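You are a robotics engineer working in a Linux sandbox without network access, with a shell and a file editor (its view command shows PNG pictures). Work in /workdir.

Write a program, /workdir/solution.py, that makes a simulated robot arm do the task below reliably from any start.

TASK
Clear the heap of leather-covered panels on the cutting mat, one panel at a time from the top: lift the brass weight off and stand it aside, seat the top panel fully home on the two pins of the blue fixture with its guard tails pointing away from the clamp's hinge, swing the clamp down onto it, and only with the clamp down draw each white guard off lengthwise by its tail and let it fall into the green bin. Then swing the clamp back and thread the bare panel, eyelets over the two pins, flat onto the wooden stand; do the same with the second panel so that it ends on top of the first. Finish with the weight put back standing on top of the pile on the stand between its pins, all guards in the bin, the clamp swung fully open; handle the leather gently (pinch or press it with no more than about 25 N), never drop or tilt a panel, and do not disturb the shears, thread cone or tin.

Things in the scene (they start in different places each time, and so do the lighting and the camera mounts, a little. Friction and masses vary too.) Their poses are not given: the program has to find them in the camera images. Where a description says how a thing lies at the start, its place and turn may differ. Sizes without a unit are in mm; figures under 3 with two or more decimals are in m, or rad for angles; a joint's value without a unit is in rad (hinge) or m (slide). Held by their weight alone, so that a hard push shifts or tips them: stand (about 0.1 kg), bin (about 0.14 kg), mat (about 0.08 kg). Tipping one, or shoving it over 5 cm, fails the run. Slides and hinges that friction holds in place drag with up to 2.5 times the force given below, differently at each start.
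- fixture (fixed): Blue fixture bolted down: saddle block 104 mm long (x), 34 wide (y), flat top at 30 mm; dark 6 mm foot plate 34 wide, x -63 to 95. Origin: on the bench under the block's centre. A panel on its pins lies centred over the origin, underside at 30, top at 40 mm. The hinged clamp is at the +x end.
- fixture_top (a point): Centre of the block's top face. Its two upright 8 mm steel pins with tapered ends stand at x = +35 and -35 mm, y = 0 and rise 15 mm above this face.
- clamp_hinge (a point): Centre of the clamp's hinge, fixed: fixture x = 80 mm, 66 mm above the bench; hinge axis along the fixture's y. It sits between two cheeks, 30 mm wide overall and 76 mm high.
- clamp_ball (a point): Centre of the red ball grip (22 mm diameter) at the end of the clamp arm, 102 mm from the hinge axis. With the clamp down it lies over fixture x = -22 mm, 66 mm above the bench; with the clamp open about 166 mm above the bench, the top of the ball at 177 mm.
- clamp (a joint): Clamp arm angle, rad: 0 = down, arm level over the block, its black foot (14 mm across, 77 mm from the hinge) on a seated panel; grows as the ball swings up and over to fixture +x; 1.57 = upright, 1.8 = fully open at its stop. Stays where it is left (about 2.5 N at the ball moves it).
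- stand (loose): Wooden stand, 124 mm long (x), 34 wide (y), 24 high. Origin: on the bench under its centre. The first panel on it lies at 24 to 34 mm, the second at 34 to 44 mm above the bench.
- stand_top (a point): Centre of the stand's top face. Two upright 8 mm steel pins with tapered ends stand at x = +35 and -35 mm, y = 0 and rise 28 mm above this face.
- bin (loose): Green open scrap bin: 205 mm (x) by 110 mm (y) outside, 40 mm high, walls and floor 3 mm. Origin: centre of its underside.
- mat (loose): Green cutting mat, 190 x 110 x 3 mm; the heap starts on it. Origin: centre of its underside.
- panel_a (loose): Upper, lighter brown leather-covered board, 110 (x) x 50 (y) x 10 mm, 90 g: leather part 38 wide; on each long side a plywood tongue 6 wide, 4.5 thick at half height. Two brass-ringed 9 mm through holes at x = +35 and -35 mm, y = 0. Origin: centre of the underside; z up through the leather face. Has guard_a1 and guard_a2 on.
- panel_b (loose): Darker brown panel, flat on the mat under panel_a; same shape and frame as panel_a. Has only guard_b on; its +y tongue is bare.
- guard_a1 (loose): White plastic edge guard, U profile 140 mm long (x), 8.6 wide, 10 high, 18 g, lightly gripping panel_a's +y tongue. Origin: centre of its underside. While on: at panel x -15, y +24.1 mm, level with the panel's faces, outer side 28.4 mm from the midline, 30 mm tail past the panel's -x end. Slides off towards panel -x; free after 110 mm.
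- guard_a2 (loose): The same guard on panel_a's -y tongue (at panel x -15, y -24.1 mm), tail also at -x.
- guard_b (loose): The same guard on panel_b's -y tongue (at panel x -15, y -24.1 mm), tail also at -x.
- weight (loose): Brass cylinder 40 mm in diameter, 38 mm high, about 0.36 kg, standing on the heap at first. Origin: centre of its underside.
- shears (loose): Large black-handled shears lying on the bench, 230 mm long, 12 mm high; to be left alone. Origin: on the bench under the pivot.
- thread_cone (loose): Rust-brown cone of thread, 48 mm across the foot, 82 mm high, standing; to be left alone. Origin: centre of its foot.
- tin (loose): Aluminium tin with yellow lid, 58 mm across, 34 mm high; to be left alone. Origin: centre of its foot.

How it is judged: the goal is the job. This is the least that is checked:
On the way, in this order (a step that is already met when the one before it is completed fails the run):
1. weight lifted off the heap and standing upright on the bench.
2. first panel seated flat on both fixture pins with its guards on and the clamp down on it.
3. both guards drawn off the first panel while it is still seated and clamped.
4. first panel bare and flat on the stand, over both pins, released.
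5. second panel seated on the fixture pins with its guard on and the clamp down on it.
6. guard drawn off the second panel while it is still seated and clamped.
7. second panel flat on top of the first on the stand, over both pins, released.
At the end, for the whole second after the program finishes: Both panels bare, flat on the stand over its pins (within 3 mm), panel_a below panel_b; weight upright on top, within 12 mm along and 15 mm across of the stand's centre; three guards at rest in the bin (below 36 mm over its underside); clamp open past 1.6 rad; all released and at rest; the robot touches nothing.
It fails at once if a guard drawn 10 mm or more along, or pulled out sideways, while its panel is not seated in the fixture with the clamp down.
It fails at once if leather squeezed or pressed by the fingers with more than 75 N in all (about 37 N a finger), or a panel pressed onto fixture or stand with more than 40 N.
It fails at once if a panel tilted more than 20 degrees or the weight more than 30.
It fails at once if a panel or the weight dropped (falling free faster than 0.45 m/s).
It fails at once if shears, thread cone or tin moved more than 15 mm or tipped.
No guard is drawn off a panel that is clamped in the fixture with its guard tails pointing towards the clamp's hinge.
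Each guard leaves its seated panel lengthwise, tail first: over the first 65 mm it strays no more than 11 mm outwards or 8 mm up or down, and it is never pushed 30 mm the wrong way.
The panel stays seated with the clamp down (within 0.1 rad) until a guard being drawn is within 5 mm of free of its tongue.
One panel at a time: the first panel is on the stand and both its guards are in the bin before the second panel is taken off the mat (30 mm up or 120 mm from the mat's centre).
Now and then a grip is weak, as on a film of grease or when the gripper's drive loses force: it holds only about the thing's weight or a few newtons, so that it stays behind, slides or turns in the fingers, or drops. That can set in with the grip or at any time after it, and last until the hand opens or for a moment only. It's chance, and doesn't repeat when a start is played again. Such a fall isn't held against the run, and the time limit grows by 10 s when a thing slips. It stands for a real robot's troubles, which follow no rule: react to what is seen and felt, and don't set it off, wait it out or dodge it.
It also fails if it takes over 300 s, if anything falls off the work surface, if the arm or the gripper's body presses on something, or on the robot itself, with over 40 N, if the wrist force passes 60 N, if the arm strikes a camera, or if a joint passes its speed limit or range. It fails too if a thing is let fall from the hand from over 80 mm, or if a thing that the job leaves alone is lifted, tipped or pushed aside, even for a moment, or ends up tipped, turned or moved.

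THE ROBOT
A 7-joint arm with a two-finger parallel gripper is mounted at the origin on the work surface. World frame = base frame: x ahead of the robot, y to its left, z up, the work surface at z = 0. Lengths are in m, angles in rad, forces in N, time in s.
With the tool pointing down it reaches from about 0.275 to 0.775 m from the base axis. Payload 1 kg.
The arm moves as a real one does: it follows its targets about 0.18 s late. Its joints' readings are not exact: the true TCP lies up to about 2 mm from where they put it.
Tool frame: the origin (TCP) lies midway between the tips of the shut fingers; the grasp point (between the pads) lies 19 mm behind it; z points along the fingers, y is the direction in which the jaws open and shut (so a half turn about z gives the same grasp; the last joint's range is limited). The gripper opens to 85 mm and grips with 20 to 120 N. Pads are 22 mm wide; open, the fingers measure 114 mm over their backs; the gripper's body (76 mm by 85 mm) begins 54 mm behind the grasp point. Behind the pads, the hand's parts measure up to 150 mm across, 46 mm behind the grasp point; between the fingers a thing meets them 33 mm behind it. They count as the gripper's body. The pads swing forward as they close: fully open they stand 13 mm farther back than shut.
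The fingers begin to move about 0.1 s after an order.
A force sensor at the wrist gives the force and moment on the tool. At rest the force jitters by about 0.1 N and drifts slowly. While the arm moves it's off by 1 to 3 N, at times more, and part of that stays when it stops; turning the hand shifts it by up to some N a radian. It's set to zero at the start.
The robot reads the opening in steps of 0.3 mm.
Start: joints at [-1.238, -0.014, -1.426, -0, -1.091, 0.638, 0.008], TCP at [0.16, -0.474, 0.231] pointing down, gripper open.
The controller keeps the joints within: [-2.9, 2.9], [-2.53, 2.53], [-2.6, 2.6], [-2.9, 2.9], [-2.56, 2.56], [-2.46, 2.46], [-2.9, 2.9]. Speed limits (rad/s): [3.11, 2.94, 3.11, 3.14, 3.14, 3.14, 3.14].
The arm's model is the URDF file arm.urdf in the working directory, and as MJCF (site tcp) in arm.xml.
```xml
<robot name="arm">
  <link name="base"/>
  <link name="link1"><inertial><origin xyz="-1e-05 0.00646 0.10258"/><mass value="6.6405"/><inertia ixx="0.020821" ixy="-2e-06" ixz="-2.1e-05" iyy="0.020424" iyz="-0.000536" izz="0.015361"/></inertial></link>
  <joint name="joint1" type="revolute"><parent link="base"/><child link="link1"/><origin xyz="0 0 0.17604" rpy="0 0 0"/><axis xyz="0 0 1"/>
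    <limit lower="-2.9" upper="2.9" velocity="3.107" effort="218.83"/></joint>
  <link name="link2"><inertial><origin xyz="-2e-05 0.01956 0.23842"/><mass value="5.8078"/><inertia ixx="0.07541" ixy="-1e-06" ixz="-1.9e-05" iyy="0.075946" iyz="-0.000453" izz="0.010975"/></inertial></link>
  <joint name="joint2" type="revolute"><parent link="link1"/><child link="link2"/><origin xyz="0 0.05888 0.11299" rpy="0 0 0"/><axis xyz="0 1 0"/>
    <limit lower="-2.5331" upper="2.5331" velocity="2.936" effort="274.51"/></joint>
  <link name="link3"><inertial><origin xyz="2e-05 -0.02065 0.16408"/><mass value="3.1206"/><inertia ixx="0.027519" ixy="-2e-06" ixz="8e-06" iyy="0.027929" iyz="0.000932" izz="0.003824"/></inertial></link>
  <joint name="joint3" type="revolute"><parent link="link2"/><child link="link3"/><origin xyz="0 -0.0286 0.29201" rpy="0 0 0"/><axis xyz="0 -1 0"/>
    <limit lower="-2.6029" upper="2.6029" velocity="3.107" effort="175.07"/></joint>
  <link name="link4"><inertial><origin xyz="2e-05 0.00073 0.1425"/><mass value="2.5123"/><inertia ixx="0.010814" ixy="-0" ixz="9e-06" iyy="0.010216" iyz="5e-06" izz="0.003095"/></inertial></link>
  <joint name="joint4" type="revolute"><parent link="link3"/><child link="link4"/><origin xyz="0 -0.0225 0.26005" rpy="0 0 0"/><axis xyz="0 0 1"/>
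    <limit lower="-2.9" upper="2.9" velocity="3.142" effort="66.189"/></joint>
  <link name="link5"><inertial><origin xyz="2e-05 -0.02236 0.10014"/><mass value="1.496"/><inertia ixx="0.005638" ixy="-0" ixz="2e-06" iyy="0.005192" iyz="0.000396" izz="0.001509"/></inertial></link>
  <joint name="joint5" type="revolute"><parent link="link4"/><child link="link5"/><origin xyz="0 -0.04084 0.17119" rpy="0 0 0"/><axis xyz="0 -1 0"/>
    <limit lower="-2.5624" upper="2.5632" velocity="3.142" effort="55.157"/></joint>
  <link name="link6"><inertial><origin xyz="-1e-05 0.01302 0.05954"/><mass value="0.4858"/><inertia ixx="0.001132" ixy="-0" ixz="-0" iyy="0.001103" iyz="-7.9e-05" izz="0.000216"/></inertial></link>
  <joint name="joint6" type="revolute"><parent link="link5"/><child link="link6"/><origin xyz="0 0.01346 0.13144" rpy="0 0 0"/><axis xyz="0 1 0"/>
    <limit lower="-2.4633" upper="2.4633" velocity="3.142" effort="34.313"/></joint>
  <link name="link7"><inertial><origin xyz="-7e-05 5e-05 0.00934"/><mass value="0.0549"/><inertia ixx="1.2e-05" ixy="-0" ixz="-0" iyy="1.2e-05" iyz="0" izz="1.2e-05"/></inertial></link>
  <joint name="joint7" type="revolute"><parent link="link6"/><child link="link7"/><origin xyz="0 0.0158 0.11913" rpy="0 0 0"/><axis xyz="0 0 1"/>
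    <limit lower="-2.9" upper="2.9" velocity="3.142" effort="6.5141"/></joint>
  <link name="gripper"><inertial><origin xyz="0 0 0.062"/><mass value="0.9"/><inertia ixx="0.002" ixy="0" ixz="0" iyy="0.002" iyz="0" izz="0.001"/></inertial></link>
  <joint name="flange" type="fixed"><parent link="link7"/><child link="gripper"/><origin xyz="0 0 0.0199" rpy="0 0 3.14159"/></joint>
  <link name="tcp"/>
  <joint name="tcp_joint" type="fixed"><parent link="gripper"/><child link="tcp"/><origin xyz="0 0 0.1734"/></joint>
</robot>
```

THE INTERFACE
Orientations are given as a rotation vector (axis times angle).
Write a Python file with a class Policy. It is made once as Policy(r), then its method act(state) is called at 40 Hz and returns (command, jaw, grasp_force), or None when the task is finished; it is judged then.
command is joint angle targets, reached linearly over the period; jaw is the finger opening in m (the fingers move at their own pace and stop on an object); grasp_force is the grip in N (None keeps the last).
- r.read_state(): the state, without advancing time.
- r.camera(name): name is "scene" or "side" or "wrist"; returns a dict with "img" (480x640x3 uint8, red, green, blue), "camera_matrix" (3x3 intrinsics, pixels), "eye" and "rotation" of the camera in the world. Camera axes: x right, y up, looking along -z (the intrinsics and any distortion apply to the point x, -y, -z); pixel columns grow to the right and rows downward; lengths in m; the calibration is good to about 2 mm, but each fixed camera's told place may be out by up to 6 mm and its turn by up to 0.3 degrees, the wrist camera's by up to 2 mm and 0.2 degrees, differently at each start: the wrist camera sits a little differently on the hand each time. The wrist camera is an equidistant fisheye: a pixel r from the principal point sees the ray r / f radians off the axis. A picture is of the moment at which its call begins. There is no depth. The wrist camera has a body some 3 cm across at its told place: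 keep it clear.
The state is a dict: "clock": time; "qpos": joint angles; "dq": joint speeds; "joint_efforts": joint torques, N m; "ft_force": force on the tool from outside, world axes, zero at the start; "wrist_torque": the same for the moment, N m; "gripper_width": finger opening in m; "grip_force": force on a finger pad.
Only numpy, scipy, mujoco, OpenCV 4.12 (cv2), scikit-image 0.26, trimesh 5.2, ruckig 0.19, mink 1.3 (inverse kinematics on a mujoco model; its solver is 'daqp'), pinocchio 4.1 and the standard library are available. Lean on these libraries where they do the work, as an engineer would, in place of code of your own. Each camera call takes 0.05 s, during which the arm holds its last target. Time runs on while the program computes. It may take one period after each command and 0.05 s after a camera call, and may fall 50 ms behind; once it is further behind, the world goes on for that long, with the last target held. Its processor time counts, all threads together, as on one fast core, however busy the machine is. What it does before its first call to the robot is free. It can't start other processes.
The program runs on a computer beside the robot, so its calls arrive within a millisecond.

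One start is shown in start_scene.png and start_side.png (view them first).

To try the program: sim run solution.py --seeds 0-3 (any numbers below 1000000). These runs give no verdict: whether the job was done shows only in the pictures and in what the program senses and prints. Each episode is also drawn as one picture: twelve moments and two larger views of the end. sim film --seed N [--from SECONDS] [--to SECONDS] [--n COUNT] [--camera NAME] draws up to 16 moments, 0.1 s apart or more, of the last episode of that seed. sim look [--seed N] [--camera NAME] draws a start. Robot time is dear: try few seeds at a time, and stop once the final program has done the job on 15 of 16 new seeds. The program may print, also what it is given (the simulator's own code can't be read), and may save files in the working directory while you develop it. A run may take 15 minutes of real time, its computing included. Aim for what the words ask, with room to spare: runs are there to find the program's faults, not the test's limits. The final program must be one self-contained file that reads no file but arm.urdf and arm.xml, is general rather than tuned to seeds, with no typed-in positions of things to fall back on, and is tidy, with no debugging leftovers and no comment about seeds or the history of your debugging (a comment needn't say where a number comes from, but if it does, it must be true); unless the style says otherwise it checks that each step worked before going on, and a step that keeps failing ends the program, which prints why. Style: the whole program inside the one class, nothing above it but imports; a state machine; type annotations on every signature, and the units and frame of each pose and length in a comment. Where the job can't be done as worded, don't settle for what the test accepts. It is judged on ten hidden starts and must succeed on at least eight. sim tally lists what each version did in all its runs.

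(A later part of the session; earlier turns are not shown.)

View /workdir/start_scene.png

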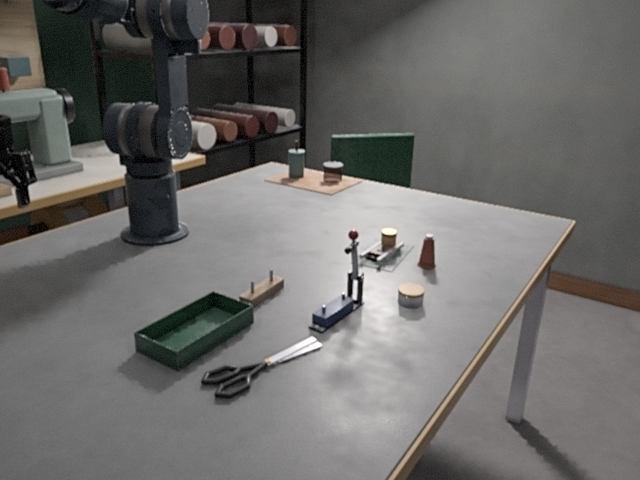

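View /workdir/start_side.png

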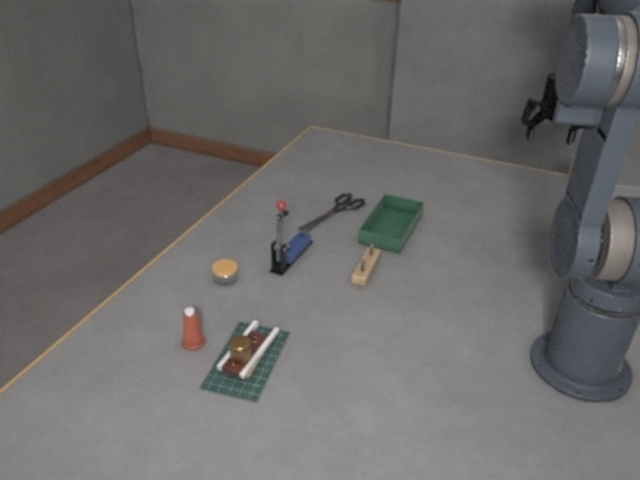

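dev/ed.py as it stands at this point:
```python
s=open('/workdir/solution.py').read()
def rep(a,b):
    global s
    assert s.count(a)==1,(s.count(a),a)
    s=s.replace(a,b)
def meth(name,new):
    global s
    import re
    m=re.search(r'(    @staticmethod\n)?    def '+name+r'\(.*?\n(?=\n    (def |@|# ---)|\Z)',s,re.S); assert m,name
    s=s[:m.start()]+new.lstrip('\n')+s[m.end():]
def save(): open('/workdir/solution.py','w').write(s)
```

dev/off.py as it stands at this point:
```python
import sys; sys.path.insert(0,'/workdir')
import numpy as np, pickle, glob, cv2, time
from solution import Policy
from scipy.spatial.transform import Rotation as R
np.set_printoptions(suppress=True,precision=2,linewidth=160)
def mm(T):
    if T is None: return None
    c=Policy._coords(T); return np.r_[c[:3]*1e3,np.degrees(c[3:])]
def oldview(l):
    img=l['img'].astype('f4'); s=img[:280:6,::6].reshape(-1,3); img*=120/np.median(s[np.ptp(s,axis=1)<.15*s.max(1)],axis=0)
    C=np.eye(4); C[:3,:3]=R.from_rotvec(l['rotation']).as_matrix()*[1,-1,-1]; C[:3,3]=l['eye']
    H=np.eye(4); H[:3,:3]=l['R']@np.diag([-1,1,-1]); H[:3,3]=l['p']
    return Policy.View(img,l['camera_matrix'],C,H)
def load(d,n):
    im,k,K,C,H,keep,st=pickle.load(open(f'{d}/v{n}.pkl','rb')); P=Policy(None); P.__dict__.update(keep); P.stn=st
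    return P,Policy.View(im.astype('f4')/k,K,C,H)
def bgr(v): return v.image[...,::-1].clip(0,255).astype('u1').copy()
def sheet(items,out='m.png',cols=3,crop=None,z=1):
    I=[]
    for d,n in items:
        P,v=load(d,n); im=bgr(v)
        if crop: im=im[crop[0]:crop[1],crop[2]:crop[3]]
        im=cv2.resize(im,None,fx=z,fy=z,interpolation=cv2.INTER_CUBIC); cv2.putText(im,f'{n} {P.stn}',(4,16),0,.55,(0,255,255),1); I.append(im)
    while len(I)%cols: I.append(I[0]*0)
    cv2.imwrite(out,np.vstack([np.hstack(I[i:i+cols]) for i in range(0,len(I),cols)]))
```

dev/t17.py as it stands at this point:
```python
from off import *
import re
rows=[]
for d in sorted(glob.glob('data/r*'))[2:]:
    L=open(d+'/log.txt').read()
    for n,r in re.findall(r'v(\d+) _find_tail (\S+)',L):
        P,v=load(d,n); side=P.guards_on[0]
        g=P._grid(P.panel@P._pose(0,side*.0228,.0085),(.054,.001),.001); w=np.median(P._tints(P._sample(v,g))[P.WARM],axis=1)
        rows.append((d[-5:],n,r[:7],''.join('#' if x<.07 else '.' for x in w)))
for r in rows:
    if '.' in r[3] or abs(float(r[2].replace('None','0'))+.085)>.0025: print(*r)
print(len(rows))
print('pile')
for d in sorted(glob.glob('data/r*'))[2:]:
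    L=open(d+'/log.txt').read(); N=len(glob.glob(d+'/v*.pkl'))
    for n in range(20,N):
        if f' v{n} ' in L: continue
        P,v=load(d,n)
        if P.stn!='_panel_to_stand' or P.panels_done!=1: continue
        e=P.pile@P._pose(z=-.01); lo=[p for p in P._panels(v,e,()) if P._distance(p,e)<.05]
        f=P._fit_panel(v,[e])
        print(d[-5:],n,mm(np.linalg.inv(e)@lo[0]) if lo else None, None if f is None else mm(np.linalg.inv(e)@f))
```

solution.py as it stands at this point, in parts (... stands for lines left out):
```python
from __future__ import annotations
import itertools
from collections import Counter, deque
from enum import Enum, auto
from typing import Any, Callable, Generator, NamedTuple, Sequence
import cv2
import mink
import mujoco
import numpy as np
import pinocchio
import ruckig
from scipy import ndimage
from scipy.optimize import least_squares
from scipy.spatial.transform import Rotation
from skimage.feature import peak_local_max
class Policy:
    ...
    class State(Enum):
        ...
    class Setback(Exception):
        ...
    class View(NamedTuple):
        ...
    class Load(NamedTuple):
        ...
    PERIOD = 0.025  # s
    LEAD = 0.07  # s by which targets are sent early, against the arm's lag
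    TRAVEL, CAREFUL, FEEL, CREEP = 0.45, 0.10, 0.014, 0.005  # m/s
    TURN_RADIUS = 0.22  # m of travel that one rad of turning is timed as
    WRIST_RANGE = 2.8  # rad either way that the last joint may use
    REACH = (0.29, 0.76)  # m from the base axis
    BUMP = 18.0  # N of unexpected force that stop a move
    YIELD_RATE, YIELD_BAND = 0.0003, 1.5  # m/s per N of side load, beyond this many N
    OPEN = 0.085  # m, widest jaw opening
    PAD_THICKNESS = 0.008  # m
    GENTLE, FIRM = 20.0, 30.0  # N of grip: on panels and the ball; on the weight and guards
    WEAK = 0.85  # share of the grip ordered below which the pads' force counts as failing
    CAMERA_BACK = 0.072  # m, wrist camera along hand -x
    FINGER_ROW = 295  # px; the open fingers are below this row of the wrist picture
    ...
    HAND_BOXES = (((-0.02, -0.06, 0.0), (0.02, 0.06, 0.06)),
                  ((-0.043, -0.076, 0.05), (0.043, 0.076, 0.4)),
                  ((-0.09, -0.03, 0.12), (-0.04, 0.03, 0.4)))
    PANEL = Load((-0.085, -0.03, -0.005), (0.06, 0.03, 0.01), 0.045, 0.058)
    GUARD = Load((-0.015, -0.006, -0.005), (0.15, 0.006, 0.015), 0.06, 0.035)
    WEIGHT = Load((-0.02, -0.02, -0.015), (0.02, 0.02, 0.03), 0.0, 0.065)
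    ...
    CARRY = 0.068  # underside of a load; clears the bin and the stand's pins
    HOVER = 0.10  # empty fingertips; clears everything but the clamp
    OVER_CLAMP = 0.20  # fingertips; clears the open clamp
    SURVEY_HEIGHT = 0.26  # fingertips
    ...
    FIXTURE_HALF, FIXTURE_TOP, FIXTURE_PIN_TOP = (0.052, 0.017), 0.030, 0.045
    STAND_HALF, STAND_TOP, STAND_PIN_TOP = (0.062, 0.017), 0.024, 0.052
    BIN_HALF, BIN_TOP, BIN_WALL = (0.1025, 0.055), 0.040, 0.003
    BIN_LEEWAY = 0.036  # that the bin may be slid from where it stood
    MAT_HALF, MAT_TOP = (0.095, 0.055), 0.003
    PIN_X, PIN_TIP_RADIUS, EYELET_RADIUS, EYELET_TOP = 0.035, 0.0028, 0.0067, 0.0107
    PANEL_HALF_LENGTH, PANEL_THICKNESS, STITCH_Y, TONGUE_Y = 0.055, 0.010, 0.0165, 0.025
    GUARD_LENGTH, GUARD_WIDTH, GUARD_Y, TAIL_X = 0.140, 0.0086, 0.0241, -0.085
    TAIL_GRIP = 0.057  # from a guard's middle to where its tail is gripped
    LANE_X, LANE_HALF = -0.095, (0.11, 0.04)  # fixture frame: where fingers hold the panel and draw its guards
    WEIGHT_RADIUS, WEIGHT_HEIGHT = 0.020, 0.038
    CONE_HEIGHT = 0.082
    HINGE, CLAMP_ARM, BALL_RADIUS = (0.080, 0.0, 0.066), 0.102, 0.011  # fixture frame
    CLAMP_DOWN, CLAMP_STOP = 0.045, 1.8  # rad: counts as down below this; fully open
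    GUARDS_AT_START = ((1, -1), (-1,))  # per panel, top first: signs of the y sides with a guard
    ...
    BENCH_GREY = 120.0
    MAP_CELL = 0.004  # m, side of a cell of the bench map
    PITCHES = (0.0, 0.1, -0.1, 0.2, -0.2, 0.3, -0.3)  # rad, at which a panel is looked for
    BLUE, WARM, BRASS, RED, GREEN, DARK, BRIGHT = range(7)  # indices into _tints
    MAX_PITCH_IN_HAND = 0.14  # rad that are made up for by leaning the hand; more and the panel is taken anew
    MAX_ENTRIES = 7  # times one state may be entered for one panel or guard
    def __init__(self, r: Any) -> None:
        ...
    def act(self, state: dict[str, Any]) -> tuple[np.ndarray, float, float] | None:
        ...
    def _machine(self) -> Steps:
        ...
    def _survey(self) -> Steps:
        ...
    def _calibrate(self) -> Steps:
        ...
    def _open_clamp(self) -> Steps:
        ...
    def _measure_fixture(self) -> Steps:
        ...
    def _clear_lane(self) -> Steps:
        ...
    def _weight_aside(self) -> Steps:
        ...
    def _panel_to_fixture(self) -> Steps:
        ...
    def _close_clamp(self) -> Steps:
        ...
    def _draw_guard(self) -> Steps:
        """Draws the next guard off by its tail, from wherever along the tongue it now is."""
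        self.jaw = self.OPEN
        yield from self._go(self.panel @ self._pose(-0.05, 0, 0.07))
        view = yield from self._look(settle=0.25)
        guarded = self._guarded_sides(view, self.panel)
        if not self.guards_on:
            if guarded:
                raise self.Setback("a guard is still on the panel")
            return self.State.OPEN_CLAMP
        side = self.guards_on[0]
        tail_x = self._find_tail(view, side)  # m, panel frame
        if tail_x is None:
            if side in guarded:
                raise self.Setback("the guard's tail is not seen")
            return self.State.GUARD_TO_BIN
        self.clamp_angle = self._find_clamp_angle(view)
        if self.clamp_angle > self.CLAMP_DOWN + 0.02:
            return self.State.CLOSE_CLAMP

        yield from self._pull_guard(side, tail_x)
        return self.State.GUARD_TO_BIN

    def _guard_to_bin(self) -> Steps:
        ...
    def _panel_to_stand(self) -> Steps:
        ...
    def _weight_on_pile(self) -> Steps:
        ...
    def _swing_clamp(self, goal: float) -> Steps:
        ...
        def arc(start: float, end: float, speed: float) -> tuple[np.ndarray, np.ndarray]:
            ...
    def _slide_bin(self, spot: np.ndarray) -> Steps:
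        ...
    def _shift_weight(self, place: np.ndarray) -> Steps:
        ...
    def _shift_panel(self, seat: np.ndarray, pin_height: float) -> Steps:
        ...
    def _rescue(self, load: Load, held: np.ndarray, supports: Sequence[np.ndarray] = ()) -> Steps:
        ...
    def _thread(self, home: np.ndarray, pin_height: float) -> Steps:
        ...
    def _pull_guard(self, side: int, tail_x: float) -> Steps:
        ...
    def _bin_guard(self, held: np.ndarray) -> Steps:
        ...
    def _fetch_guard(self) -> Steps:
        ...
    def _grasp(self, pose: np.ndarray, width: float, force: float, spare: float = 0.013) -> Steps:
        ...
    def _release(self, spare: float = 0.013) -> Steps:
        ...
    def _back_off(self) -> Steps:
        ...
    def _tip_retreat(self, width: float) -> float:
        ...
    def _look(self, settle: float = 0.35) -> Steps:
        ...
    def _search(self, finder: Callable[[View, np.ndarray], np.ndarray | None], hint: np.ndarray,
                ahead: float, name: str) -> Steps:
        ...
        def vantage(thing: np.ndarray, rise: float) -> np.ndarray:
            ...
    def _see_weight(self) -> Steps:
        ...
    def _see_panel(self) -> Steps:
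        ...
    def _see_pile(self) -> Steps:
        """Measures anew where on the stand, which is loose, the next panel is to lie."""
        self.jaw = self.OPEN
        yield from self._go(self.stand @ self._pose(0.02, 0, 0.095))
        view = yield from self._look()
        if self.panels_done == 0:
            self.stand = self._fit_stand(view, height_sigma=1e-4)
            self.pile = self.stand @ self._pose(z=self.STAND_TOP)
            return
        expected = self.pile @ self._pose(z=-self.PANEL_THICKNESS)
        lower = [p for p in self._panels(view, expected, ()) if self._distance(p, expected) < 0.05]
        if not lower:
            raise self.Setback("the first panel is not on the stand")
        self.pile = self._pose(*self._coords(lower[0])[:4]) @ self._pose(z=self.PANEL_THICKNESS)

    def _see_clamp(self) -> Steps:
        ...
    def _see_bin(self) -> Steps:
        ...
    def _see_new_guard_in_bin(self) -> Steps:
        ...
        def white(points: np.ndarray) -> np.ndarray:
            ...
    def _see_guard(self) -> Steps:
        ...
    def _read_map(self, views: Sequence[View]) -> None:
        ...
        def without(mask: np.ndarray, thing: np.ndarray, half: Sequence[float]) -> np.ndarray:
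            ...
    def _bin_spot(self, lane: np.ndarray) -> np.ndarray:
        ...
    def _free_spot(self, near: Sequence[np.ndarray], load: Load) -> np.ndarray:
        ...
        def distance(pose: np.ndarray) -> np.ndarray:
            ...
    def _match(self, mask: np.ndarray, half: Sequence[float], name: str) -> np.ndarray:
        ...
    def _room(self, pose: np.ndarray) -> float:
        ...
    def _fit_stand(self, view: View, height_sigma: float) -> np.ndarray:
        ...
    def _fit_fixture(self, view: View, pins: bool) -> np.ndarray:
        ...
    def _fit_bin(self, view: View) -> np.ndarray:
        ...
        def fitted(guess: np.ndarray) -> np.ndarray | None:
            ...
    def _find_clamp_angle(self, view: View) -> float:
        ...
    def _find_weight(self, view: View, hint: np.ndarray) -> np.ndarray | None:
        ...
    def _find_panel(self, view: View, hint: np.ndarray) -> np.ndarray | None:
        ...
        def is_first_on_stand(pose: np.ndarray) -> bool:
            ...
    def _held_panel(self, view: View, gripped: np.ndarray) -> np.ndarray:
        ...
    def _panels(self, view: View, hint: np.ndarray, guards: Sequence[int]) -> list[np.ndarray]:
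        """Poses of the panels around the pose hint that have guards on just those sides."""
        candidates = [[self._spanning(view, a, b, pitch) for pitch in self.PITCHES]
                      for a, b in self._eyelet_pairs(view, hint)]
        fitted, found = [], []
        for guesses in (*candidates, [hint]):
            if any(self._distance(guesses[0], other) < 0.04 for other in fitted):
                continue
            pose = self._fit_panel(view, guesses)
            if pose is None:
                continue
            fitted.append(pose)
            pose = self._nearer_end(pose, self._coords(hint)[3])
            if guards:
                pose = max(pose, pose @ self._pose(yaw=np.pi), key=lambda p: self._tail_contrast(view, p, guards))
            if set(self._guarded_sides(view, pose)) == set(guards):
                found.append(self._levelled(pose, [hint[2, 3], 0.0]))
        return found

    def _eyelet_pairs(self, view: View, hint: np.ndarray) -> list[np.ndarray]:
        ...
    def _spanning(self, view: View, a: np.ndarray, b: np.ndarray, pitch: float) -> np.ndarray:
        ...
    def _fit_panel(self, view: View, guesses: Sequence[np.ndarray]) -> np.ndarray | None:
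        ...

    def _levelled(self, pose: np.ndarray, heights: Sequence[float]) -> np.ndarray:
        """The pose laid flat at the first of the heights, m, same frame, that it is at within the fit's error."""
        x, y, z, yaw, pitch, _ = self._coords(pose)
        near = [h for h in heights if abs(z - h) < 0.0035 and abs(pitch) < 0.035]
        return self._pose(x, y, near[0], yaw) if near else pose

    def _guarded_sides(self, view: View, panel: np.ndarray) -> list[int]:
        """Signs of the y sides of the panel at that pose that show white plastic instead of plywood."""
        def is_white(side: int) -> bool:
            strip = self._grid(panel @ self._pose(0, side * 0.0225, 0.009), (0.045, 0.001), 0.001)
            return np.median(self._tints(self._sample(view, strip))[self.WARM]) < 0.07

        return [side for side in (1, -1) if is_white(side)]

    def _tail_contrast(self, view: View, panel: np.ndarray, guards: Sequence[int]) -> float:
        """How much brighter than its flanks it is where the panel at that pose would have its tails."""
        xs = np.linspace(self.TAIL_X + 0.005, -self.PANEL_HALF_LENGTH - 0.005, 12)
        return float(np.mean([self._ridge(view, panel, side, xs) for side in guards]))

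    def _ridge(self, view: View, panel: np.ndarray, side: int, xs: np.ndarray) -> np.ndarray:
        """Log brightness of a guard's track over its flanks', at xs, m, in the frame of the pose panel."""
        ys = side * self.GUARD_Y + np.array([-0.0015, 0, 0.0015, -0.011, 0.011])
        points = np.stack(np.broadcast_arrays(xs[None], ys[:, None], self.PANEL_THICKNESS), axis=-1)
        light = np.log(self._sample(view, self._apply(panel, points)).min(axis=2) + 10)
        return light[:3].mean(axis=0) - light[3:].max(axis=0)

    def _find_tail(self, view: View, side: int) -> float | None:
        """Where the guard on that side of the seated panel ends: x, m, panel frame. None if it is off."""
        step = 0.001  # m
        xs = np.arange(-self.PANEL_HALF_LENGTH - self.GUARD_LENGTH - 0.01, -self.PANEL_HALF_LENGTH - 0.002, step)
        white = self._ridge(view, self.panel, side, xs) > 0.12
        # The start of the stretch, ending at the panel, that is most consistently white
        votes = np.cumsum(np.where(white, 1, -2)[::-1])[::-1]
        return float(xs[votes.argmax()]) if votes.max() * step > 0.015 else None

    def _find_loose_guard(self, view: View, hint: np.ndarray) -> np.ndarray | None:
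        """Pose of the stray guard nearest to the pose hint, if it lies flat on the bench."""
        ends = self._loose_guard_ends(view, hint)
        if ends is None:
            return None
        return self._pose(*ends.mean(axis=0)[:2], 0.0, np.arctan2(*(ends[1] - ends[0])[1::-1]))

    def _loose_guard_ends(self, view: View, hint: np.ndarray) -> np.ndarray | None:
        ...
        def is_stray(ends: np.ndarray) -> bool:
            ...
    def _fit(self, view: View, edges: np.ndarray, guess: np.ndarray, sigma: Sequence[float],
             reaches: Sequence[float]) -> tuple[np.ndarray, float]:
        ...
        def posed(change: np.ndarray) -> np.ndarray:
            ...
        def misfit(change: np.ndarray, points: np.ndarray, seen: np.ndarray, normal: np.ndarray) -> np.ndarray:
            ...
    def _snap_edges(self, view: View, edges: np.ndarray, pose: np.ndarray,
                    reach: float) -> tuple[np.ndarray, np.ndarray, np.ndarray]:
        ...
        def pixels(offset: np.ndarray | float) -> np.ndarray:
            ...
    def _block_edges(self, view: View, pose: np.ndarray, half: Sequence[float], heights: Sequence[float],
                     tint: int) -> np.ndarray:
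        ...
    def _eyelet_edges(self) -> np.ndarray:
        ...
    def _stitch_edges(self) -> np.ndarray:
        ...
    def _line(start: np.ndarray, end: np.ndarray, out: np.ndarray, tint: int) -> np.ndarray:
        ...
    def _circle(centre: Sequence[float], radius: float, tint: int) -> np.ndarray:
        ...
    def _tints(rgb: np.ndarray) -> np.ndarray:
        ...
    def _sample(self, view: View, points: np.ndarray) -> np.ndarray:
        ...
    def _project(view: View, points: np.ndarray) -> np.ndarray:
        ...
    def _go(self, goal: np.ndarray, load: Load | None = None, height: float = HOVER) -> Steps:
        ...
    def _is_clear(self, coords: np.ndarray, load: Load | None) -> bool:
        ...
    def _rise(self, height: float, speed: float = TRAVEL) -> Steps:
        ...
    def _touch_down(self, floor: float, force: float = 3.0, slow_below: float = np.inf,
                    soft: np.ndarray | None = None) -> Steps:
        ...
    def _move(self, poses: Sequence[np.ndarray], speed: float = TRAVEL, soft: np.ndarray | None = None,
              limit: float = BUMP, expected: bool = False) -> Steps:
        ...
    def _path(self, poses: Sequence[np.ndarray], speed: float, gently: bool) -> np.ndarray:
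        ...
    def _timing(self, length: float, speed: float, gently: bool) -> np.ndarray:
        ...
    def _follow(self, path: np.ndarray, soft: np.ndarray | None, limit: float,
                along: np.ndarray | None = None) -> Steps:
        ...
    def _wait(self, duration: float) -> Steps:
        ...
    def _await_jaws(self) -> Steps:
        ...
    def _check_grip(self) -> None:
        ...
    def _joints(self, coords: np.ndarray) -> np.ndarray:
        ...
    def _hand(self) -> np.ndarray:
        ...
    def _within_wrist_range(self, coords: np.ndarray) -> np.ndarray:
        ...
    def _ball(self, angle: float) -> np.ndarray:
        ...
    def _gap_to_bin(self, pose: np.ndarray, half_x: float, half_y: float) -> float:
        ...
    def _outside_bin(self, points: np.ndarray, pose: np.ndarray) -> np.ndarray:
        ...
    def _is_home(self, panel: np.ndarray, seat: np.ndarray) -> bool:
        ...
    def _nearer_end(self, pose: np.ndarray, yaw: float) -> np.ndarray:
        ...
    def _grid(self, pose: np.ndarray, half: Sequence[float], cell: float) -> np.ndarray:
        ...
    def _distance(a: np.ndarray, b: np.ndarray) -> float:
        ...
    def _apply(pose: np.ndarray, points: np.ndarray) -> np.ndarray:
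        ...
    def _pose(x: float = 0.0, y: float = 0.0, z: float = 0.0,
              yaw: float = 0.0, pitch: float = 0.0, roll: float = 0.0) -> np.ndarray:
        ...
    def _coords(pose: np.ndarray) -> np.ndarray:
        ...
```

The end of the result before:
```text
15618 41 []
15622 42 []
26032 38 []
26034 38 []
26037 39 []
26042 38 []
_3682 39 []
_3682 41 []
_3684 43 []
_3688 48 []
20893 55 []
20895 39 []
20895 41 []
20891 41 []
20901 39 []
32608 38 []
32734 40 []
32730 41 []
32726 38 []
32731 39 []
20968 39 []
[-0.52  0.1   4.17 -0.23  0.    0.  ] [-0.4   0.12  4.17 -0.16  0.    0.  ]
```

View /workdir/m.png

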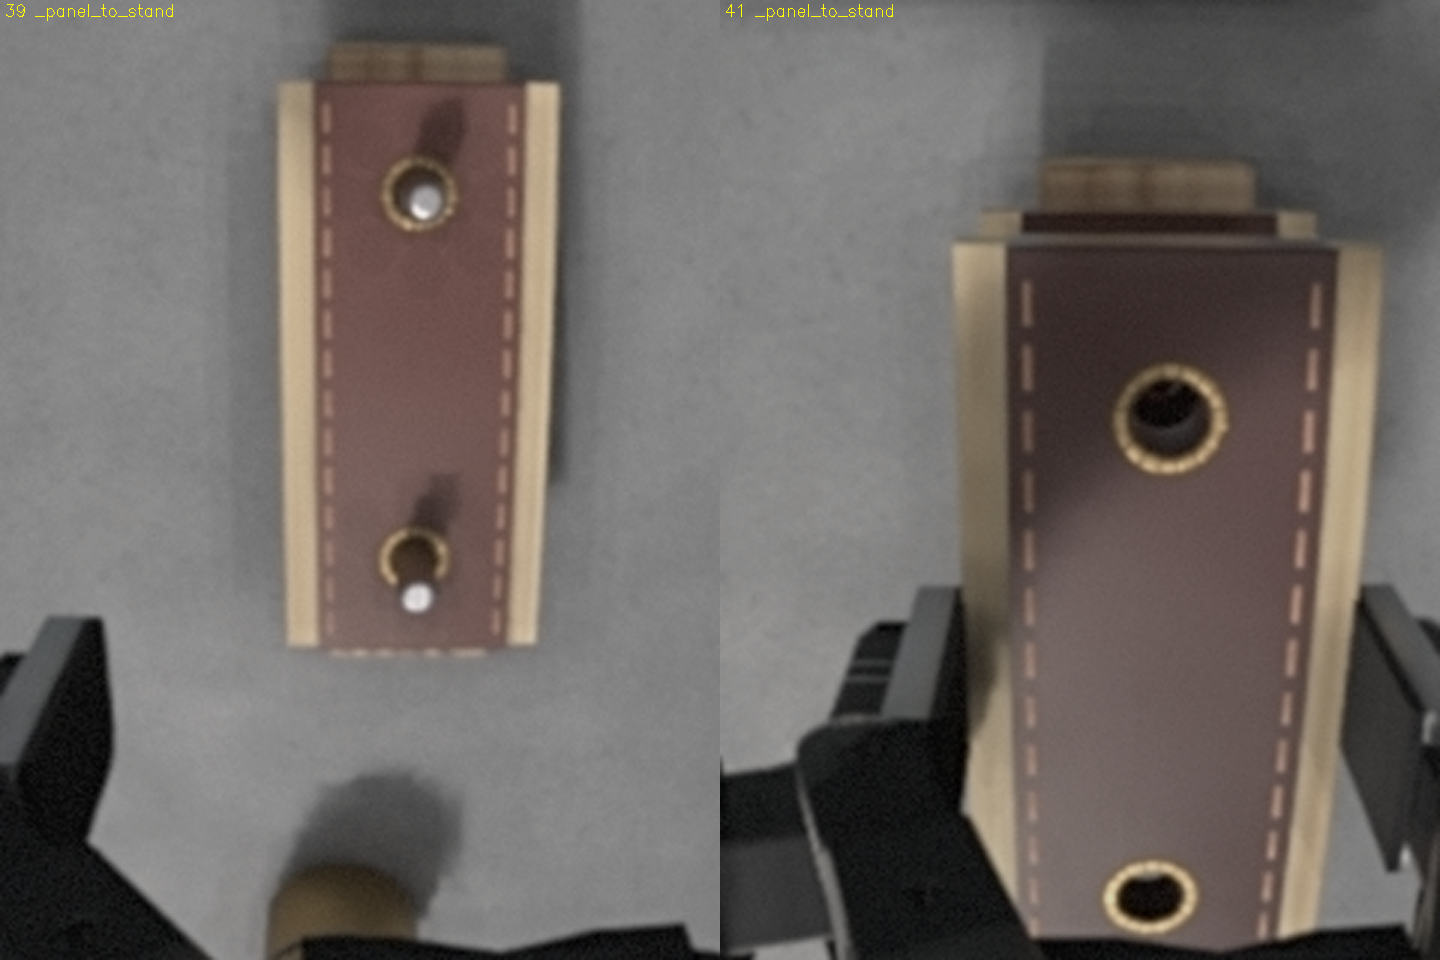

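```bash
cd /workdir/dev && python - <<'E'
from ed import *
meth('_find_tail','''
    def _find_tail(self, view: View, side: int) -> float | None:
        """Where the guard on that side of the seated panel ends: x, m, panel frame. None if it is off.

        It is told from how much of the tongue is covered: over the bench, light between shadows looks like a guard.
        """
        covered = self._covered(view, self.panel, side)
        votes = np.cumsum(np.where(covered, 1, -1))
        if votes.max() < 3:
            return None
        return self.TAIL_X - 2 * self.PANEL_HALF_LENGTH * (1 - (votes.argmax() + 1) / len(covered))
''')
meth('_ridge','''
    def _covered(self, view: View, panel: np.ndarray, side: int) -> np.ndarray:
        """Per mm along that side's tongue of the panel at that pose: whether white plastic shows, not plywood."""
        strip = self._grid(panel @ self._pose(0, side * 0.0228, 0.0085), (self.PANEL_HALF_LENGTH - 0.001, 0.001), 0.001)
        return np.median(self._tints(self._sample(view, strip))[self.WARM], axis=1) < 0.07
''')
meth('_guarded_sides','''
    def _guarded_sides(self, view: View, panel: np.ndarray) -> list[int]:
        """Signs of the y sides of the panel at that pose that have a guard on."""
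        return [side for side in (1, -1) if self._covered(view, panel, side).mean() > 0.5]
''')
meth('_tail_contrast','''
    def _tail_whiteness(self, view: View, panel: np.ndarray) -> float:
        """How bright it is, in itself and over its flanks, where the panel at that pose would have its tails."""
        xs = np.linspace(self.TAIL_X + 0.005, -self.PANEL_HALF_LENGTH - 0.005, 12)  # m, panel frame
        score = 0.0
        for side in (1, -1):
            ys = side * self.GUARD_Y + np.array([-0.0015, 0, 0.0015, -0.011, 0.011])  # m: the track, then its flanks
            points = np.stack(np.broadcast_arrays(xs[None], ys[:, None], self.PANEL_THICKNESS), axis=-1)
            light = np.log(self._sample(view, self._apply(panel, points)).min(axis=2) + 10)
            score += np.mean(2 * light[:3].mean(axis=0) - light[3:].max(axis=0))
        return float(score)
''')
rep("""            if guards:
                pose = max(pose, pose @ self._pose(yaw=np.pi), key=lambda p: self._tail_contrast(view, p, guards))
            if set(self._guarded_sides(view, pose)) == set(guards):
                found.append(self._levelled(pose, [hint[2, 3], 0.0]))
""","""            ends = [p for p in (pose, pose @ self._pose(yaw=np.pi)) if set(self._guarded_sides(view, p)) == set(guards)]
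            if ends:
                pose = max(ends, key=lambda p: self._tail_whiteness(view, p)) if guards else ends[0]
                found.append(self._levelled(pose, [hint[2, 3], 0.0]))
""")
rep("""        self.pile = self._pose(*self._coords(lower[0])[:4]) @ self._pose(z=self.PANEL_THICKNESS)
""","""        x, y, _, yaw = self._coords(min(lower, key=lambda p: self._distance(p, expected)))[:4]
        self.pile = self._pose(x, y, self.STAND_TOP + self.PANEL_THICKNESS, yaw)
""")
rep("""        guarded = self._guarded_sides(view, self.panel)
        if not self.guards_on:
            if guarded:
""","""        if not self.guards_on:
            if self._guarded_sides(view, self.panel):
""")
rep("""            if side in guarded:
                raise self.Setback("the guard's tail is not seen")
""","")
save()
E
cd ..; awk 'length>120{print FNR": "length}' solution.py; cat > dev/t19.py <<'E'
from off import *
import re
from collections import Counter
T=Counter(); M=[]; bad=0;N=0; cov=[]
for d in sorted(glob.glob('data/r*'))[6:]:
    L=open(d+'/log.txt').read()
    for n,r in re.findall(r'v(\d+) _find_tail (\S+)',L):
        P,v=load(d,n); t=P._find_tail(v,P.guards_on[0]); T[(r[:6],None if t is None else round(t,3))]+=1
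    for n,r in re.findall(r'v(\d+) _find_panel (.*)',L):
        P,v=load(d,n); p=P._find_panel(v,P.panel); N+=1
        old=None if r=='None' else np.array(r.strip('[]').split(),float)
        if (p is None)!=(old is None) or (p is not None and np.abs(mm(p)-old)[[0,1,3]].max()>1): print(d,n,r,mm(p))
        if p is not None:
            cov+=[(s in P.guards_on,P._covered(v,p,s).mean()) for s in (1,-1)]
            if len(P.guards_on)==2: M.append(P._tail_whiteness(v,p)-P._tail_whiteness(v,p@P._pose(yaw=np.pi)))
print(T,N,np.sort(M)[:8]); print('guard',np.sort([c for g,c in cov if g])[:6],'bare',np.sort([c for g,c in cov if not g])[-6:])
E
python dev/t19.py
```

```text
Counter({('-0.084', np.float64(-0.085)): 43, ('-0.085', np.float64(-0.085)): 8, ('-0.083', np.float64(-0.085)): 8, ('None', None): 5, ('-0.146', np.float64(-0.147)): 1, ('-0.086', np.float64(-0.085)): 1, ('-0.125', np.float64(-0.085)): 1}) 157 [0.84 1.05 1.21 1.26 1.28 1.31 1.32 1.33]
guard [0.96 0.98 1.   1.   1.   1.  ] bare [0.02 0.02 0.02 0.03 0.12 0.13]
```

```bash
cd /workdir && md5sum solution.py; sim run solution.py --seeds 402,410-412 2>&1 | cut -c1-200
```

```text
a3f335a0e8b2353cd12584849cd0c9c6  solution.py
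seed 402: ran (158.22 s, 0.94 s of it while the program computed)
  peaks (forces smoothed over 0.04 s; joint_speed as a share of its limit): {'wrist_N': 22.1, 'joint_speed': 0.65}
  printed:
    Job done after 157 s.
seed 410: ran (162.49 s, 1.04 s of it while the program computed)
  peaks (forces smoothed over 0.04 s; joint_speed as a share of its limit): {'wrist_N': 22.31, 'joint_speed': 0.63}
  printed:
    69.3 s, DRAW_GUARD: the grip has gone weak.
    Job done after 161 s.
seed 411: ran (161.16 s, 0.81 s of it while the program computed)
  peaks (forces smoothed over 0.04 s; joint_speed as a share of its limit): {'wrist_N': 23.83, 'joint_speed': 0.65}
  printed:
    Job done after 160 s.
seed 412: ran (159.8 s, 1.12 s of it while the program computed)
  peaks (forces smoothed over 0.04 s; joint_speed as a share of its limit): {'wrist_N': 20.36, 'joint_speed': 0.66}
  printed:
    Job done after 158 s.
seed 402 drawn, picture: /workdir/pics/film_66_402.png
seed 410 drawn, picture: /workdir/pics/film_66_410.png
seed 411 drawn, picture: /workdir/pics/film_66_411.png
seed 412 drawn, picture: /workdir/pics/film_66_412.png
4 run
```

```bash
cd /workdir && sim run solution.py --seeds 413-416 2>&1 | cut -c1-200
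```

```text
seed 413: ran (159.58 s, 1.01 s of it while the program computed)
  peaks (forces smoothed over 0.04 s; joint_speed as a share of its limit): {'wrist_N': 18.6, 'joint_speed': 0.67}
  printed:
    Job done after 158 s.
seed 414: ran (157.59 s, 1.57 s of it while the program computed)
  peaks (forces smoothed over 0.04 s; joint_speed as a share of its limit): {'wrist_N': 28.27, 'joint_speed': 0.64}
  printed:
    Job done after 156 s.
seed 415: ran (163.45 s, 1.18 s of it while the program computed)
  peaks (forces smoothed over 0.04 s; joint_speed as a share of its limit): {'wrist_N': 24.99, 'joint_speed': 0.66}
  printed:
    Job done after 162 s.
seed 416: ran (156.66 s, 1.03 s of it while the program computed)
  peaks (forces smoothed over 0.04 s; joint_speed as a share of its limit): {'wrist_N': 24.46, 'joint_speed': 0.64}
  printed:
    Job done after 155 s.
seed 413 drawn, picture: /workdir/pics/film_70_413.png
seed 414 drawn, picture: /workdir/pics/film_70_414.png
seed 415 drawn, picture: /workdir/pics/film_70_415.png
seed 416 drawn, picture: /workdir/pics/film_70_416.png
4 run
```

```bash
cd /workdir && sim run solution.py --seeds 417-420 2>&1 | cut -c1-200
```

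```text
seed 417: ran (198.76 s, 0.86 s of it while the program computed)
  peaks (forces smoothed over 0.04 s; joint_speed as a share of its limit): {'wrist_N': 28.88, 'joint_speed': 0.68}
  printed:
    59.4 s, DRAW_GUARD: the grip is weak.
    141.2 s, GUARD_TO_BIN: the guard is nowhere to be seen.
    150.5 s, GUARD_TO_BIN: the guard is nowhere to be seen.
    159.7 s, GUARD_TO_BIN: the guard is nowhere to be seen.
    169.0 s, GUARD_TO_BIN: the guard is nowhere to be seen.
    178.2 s, GUARD_TO_BIN: the guard is nowhere to be seen.
    187.5 s, GUARD_TO_BIN: the guard is nowhere to be seen.
    196.7 s, GUARD_TO_BIN: the guard is nowhere to be seen.
    Giving up: GUARD_TO_BIN keeps failing: the guard is nowhere to be seen.
seed 418: ran (177.58 s, 1.43 s of it while the program computed)
  peaks (forces smoothed over 0.04 s; joint_speed as a share of its limit): {'wrist_N': 18.32, 'joint_speed': 0.66}
  printed:
    37.0 s, WEIGHT_ASIDE: the grip is weak.
    132.4 s, DRAW_GUARD: the grip is weak.
    Job done after 176 s.
seed 419: ran (185.97 s, 1.44 s of it while the program computed)
  peaks (forces smoothed over 0.04 s; joint_speed as a share of its limit): {'wrist_N': 24.53, 'joint_speed': 0.64}
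  printed:
    58.9 s, DRAW_GUARD: the grip is weak.
    149.8 s: the panel caught on a pin.
    152.1 s: the panel caught on a pin.
    154.0 s: the panel caught on a pin.
    156.0 s: the panel caught on a pin.
    160.0 s, PANEL_TO_STAND: the panel does not go over the pins.
    Job done after 185 s.
seed 420: ran (165.37 s, 1.59 s of it while the program computed)
  peaks (forces smoothed over 0.04 s; joint_speed as a share of its limit): {'wrist_N': 27.56, 'joint_speed': 0.69}
  printed:
    Job done after 164 s.
seed 417 drawn, picture: /workdir/pics/film_74_417.png
seed 418 drawn, picture: /workdir/pics/film_74_418.png
seed 419 drawn, picture: /workdir/pics/film_74_419.png
seed 420 drawn, picture: /workdir/pics/film_74_420.png
4 run
```

```bash
cd /workdir; sim film --seed 417 --from 124 --to 134 --n 12 --camera wrist; sim film --seed 419 --from 140 --to 151.5 --n 16 --camera wrist;  sim film --seed 419 --from 148.5 --to 156 --n 4 --camera side
```

```text
picture: /workdir/pics/part_4_417.png
picture: /workdir/pics/part_5_419.png
picture: /workdir/pics/part_6_419.png
```

View /workdir/pics/part_4_417.png

View /workdir/pics/part_5_419.png

View /workdir/pics/part_6_419.png

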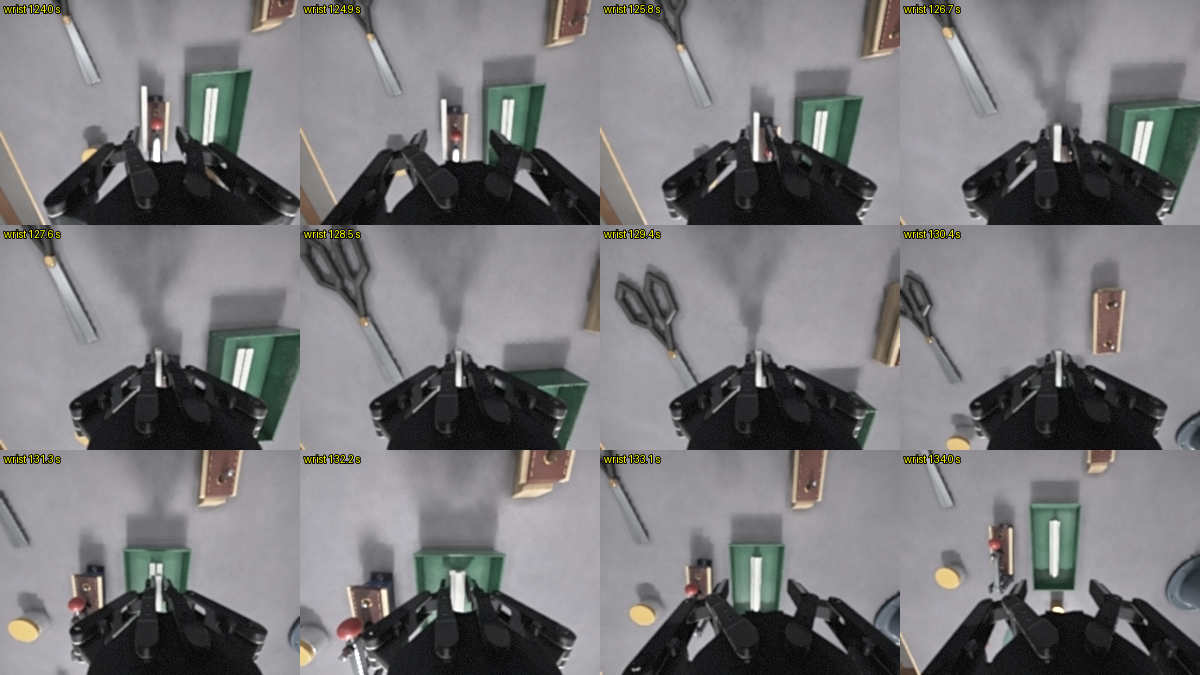

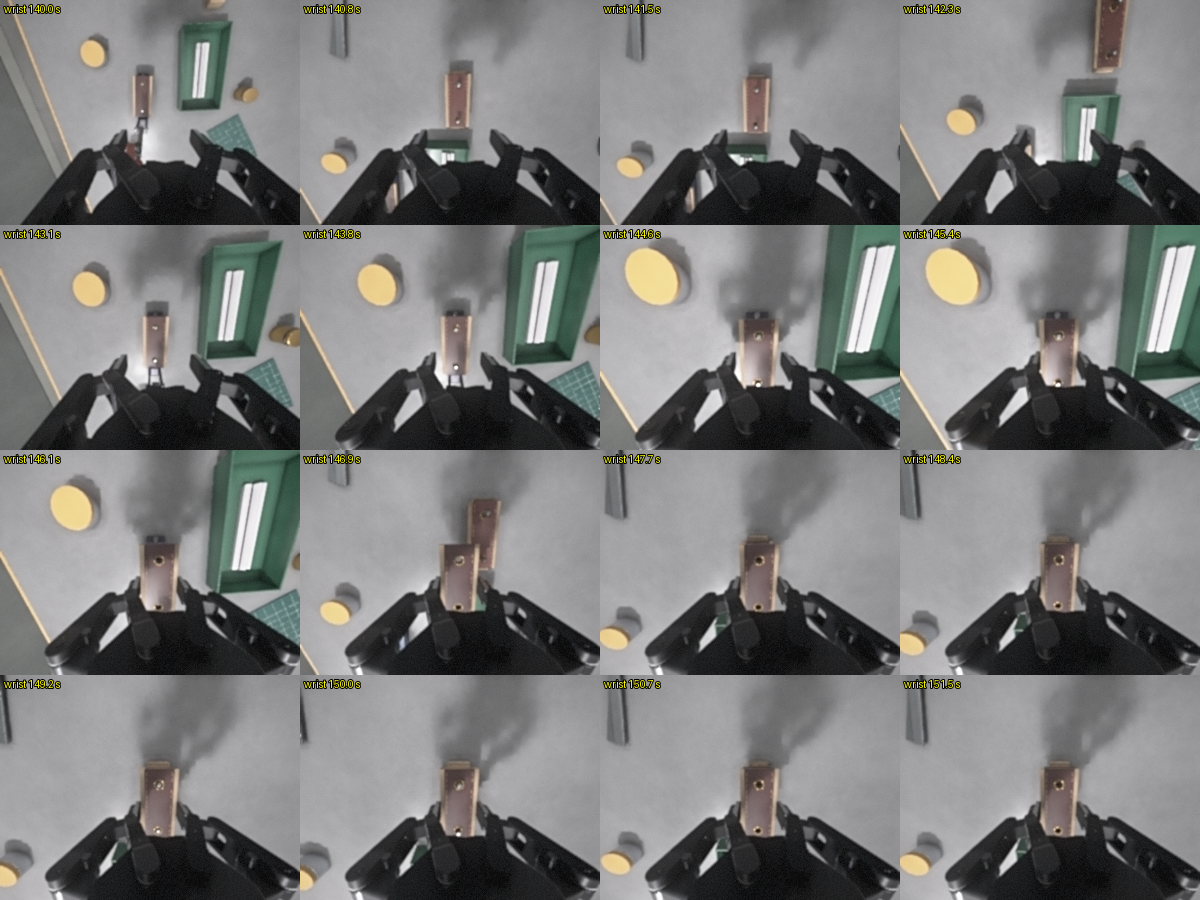

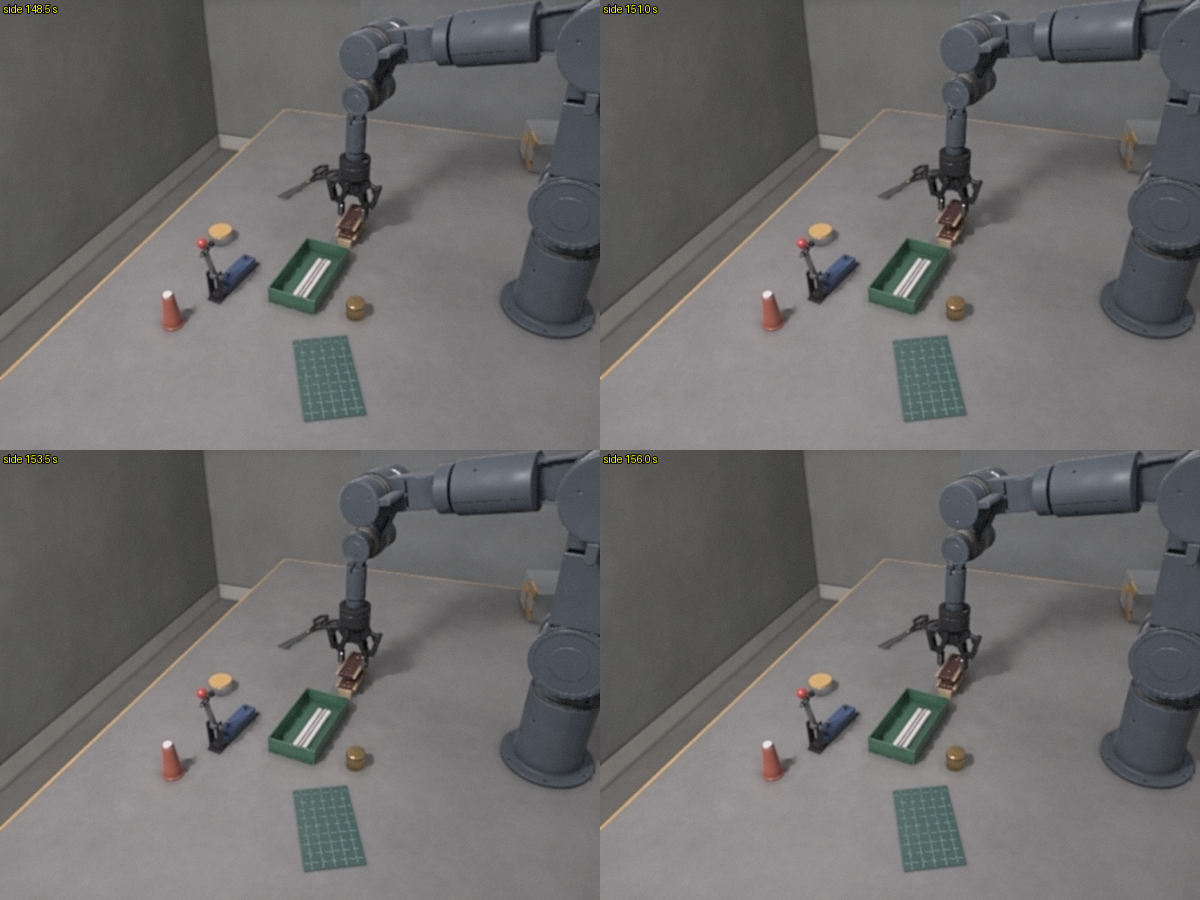

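```bash
cd /workdir; for t in 148.3 149.8 151.4 153.4; do sim film --seed 419 --from $t --to $(python -c "print($t+0.6)") --n 2 --camera wrist; done | awk '{print $2}' > /tmp/l; python - <<'E'
import cv2,numpy as np
I=[cv2.imread(f.strip()) for f in open('/tmp/l')]; print(I[0].shape)
o=[]
for im in I:
    h,w=im.shape[:2]; w//=2
    for k in (0,1):
        f=im[:, k*w:(k+1)*w]; c=cv2.resize(f[int(h*.33):int(h*.76),int(w*.40):int(w*.66)],None,fx=2.8,fy=2.8,interpolation=cv2.INTER_CUBIC); c[:16,:110]=f[:16,:110]; o.append(c)
cv2.imwrite('/workdir/m.png',np.vstack([np.hstack(o[:4]),np.hstack(o[4:])]))
E
cat > dev/t20.py <<'E'
from off import *
import re
for d in sorted(glob.glob('data/r*'))[-14:]:
    L=open(d+'/log.txt').read(); o=[]
    for n in re.findall(r'v(\d+) _fit_bin.*\n.*white',L):
        P,v=load(d,n); P.bin=P._fit_bin(v); c=P._sample(v,P._grid(P.bin@P._pose(z=.012),(.05,.05),.002)); w=((P._tints(c)[P.GREEN]<.04)&(c.min(2)>96)).mean(0)
        o.append(''.join('#' if x>.5 else '.' for x in w))
    print(d[-5:],*o)
E
python dev/t20.py
```

View /workdir/m.png

```text
(450, 1200, 3)
_3688 ......................................######....... .................####.................#####........ .................#####...#####........######.......
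20893 ......................................#####........ ...............#####..................#####........ ...............#####......######......#####........
20895 ..................................#####............ .....................#####........#####............ .....................#####...##########............
20891 ......................................######....... ...............#####..................######....... ...............#####.........#####....######.......
20901 .....................................#####......... ....................#####............#####......... ....................#####...######..######.........
32610
32608 .................................#####............. ....................#####........#####............. ....................######.######.#####............
32606
32734 ............................######................. ...................######...######................. ....................##############.................
32730 ......................................#####........ ...................######.............#####........ ...................######...######...######........
32726 .................................####.............. ....................######.......#####............. ....................#####.######.#####.............
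32731 ................................#####.............. ....................######......#####.............. ....................###########..####..............
20968 ...............................######.............. ....................######.....######.............. ....................#################..............
20969
```

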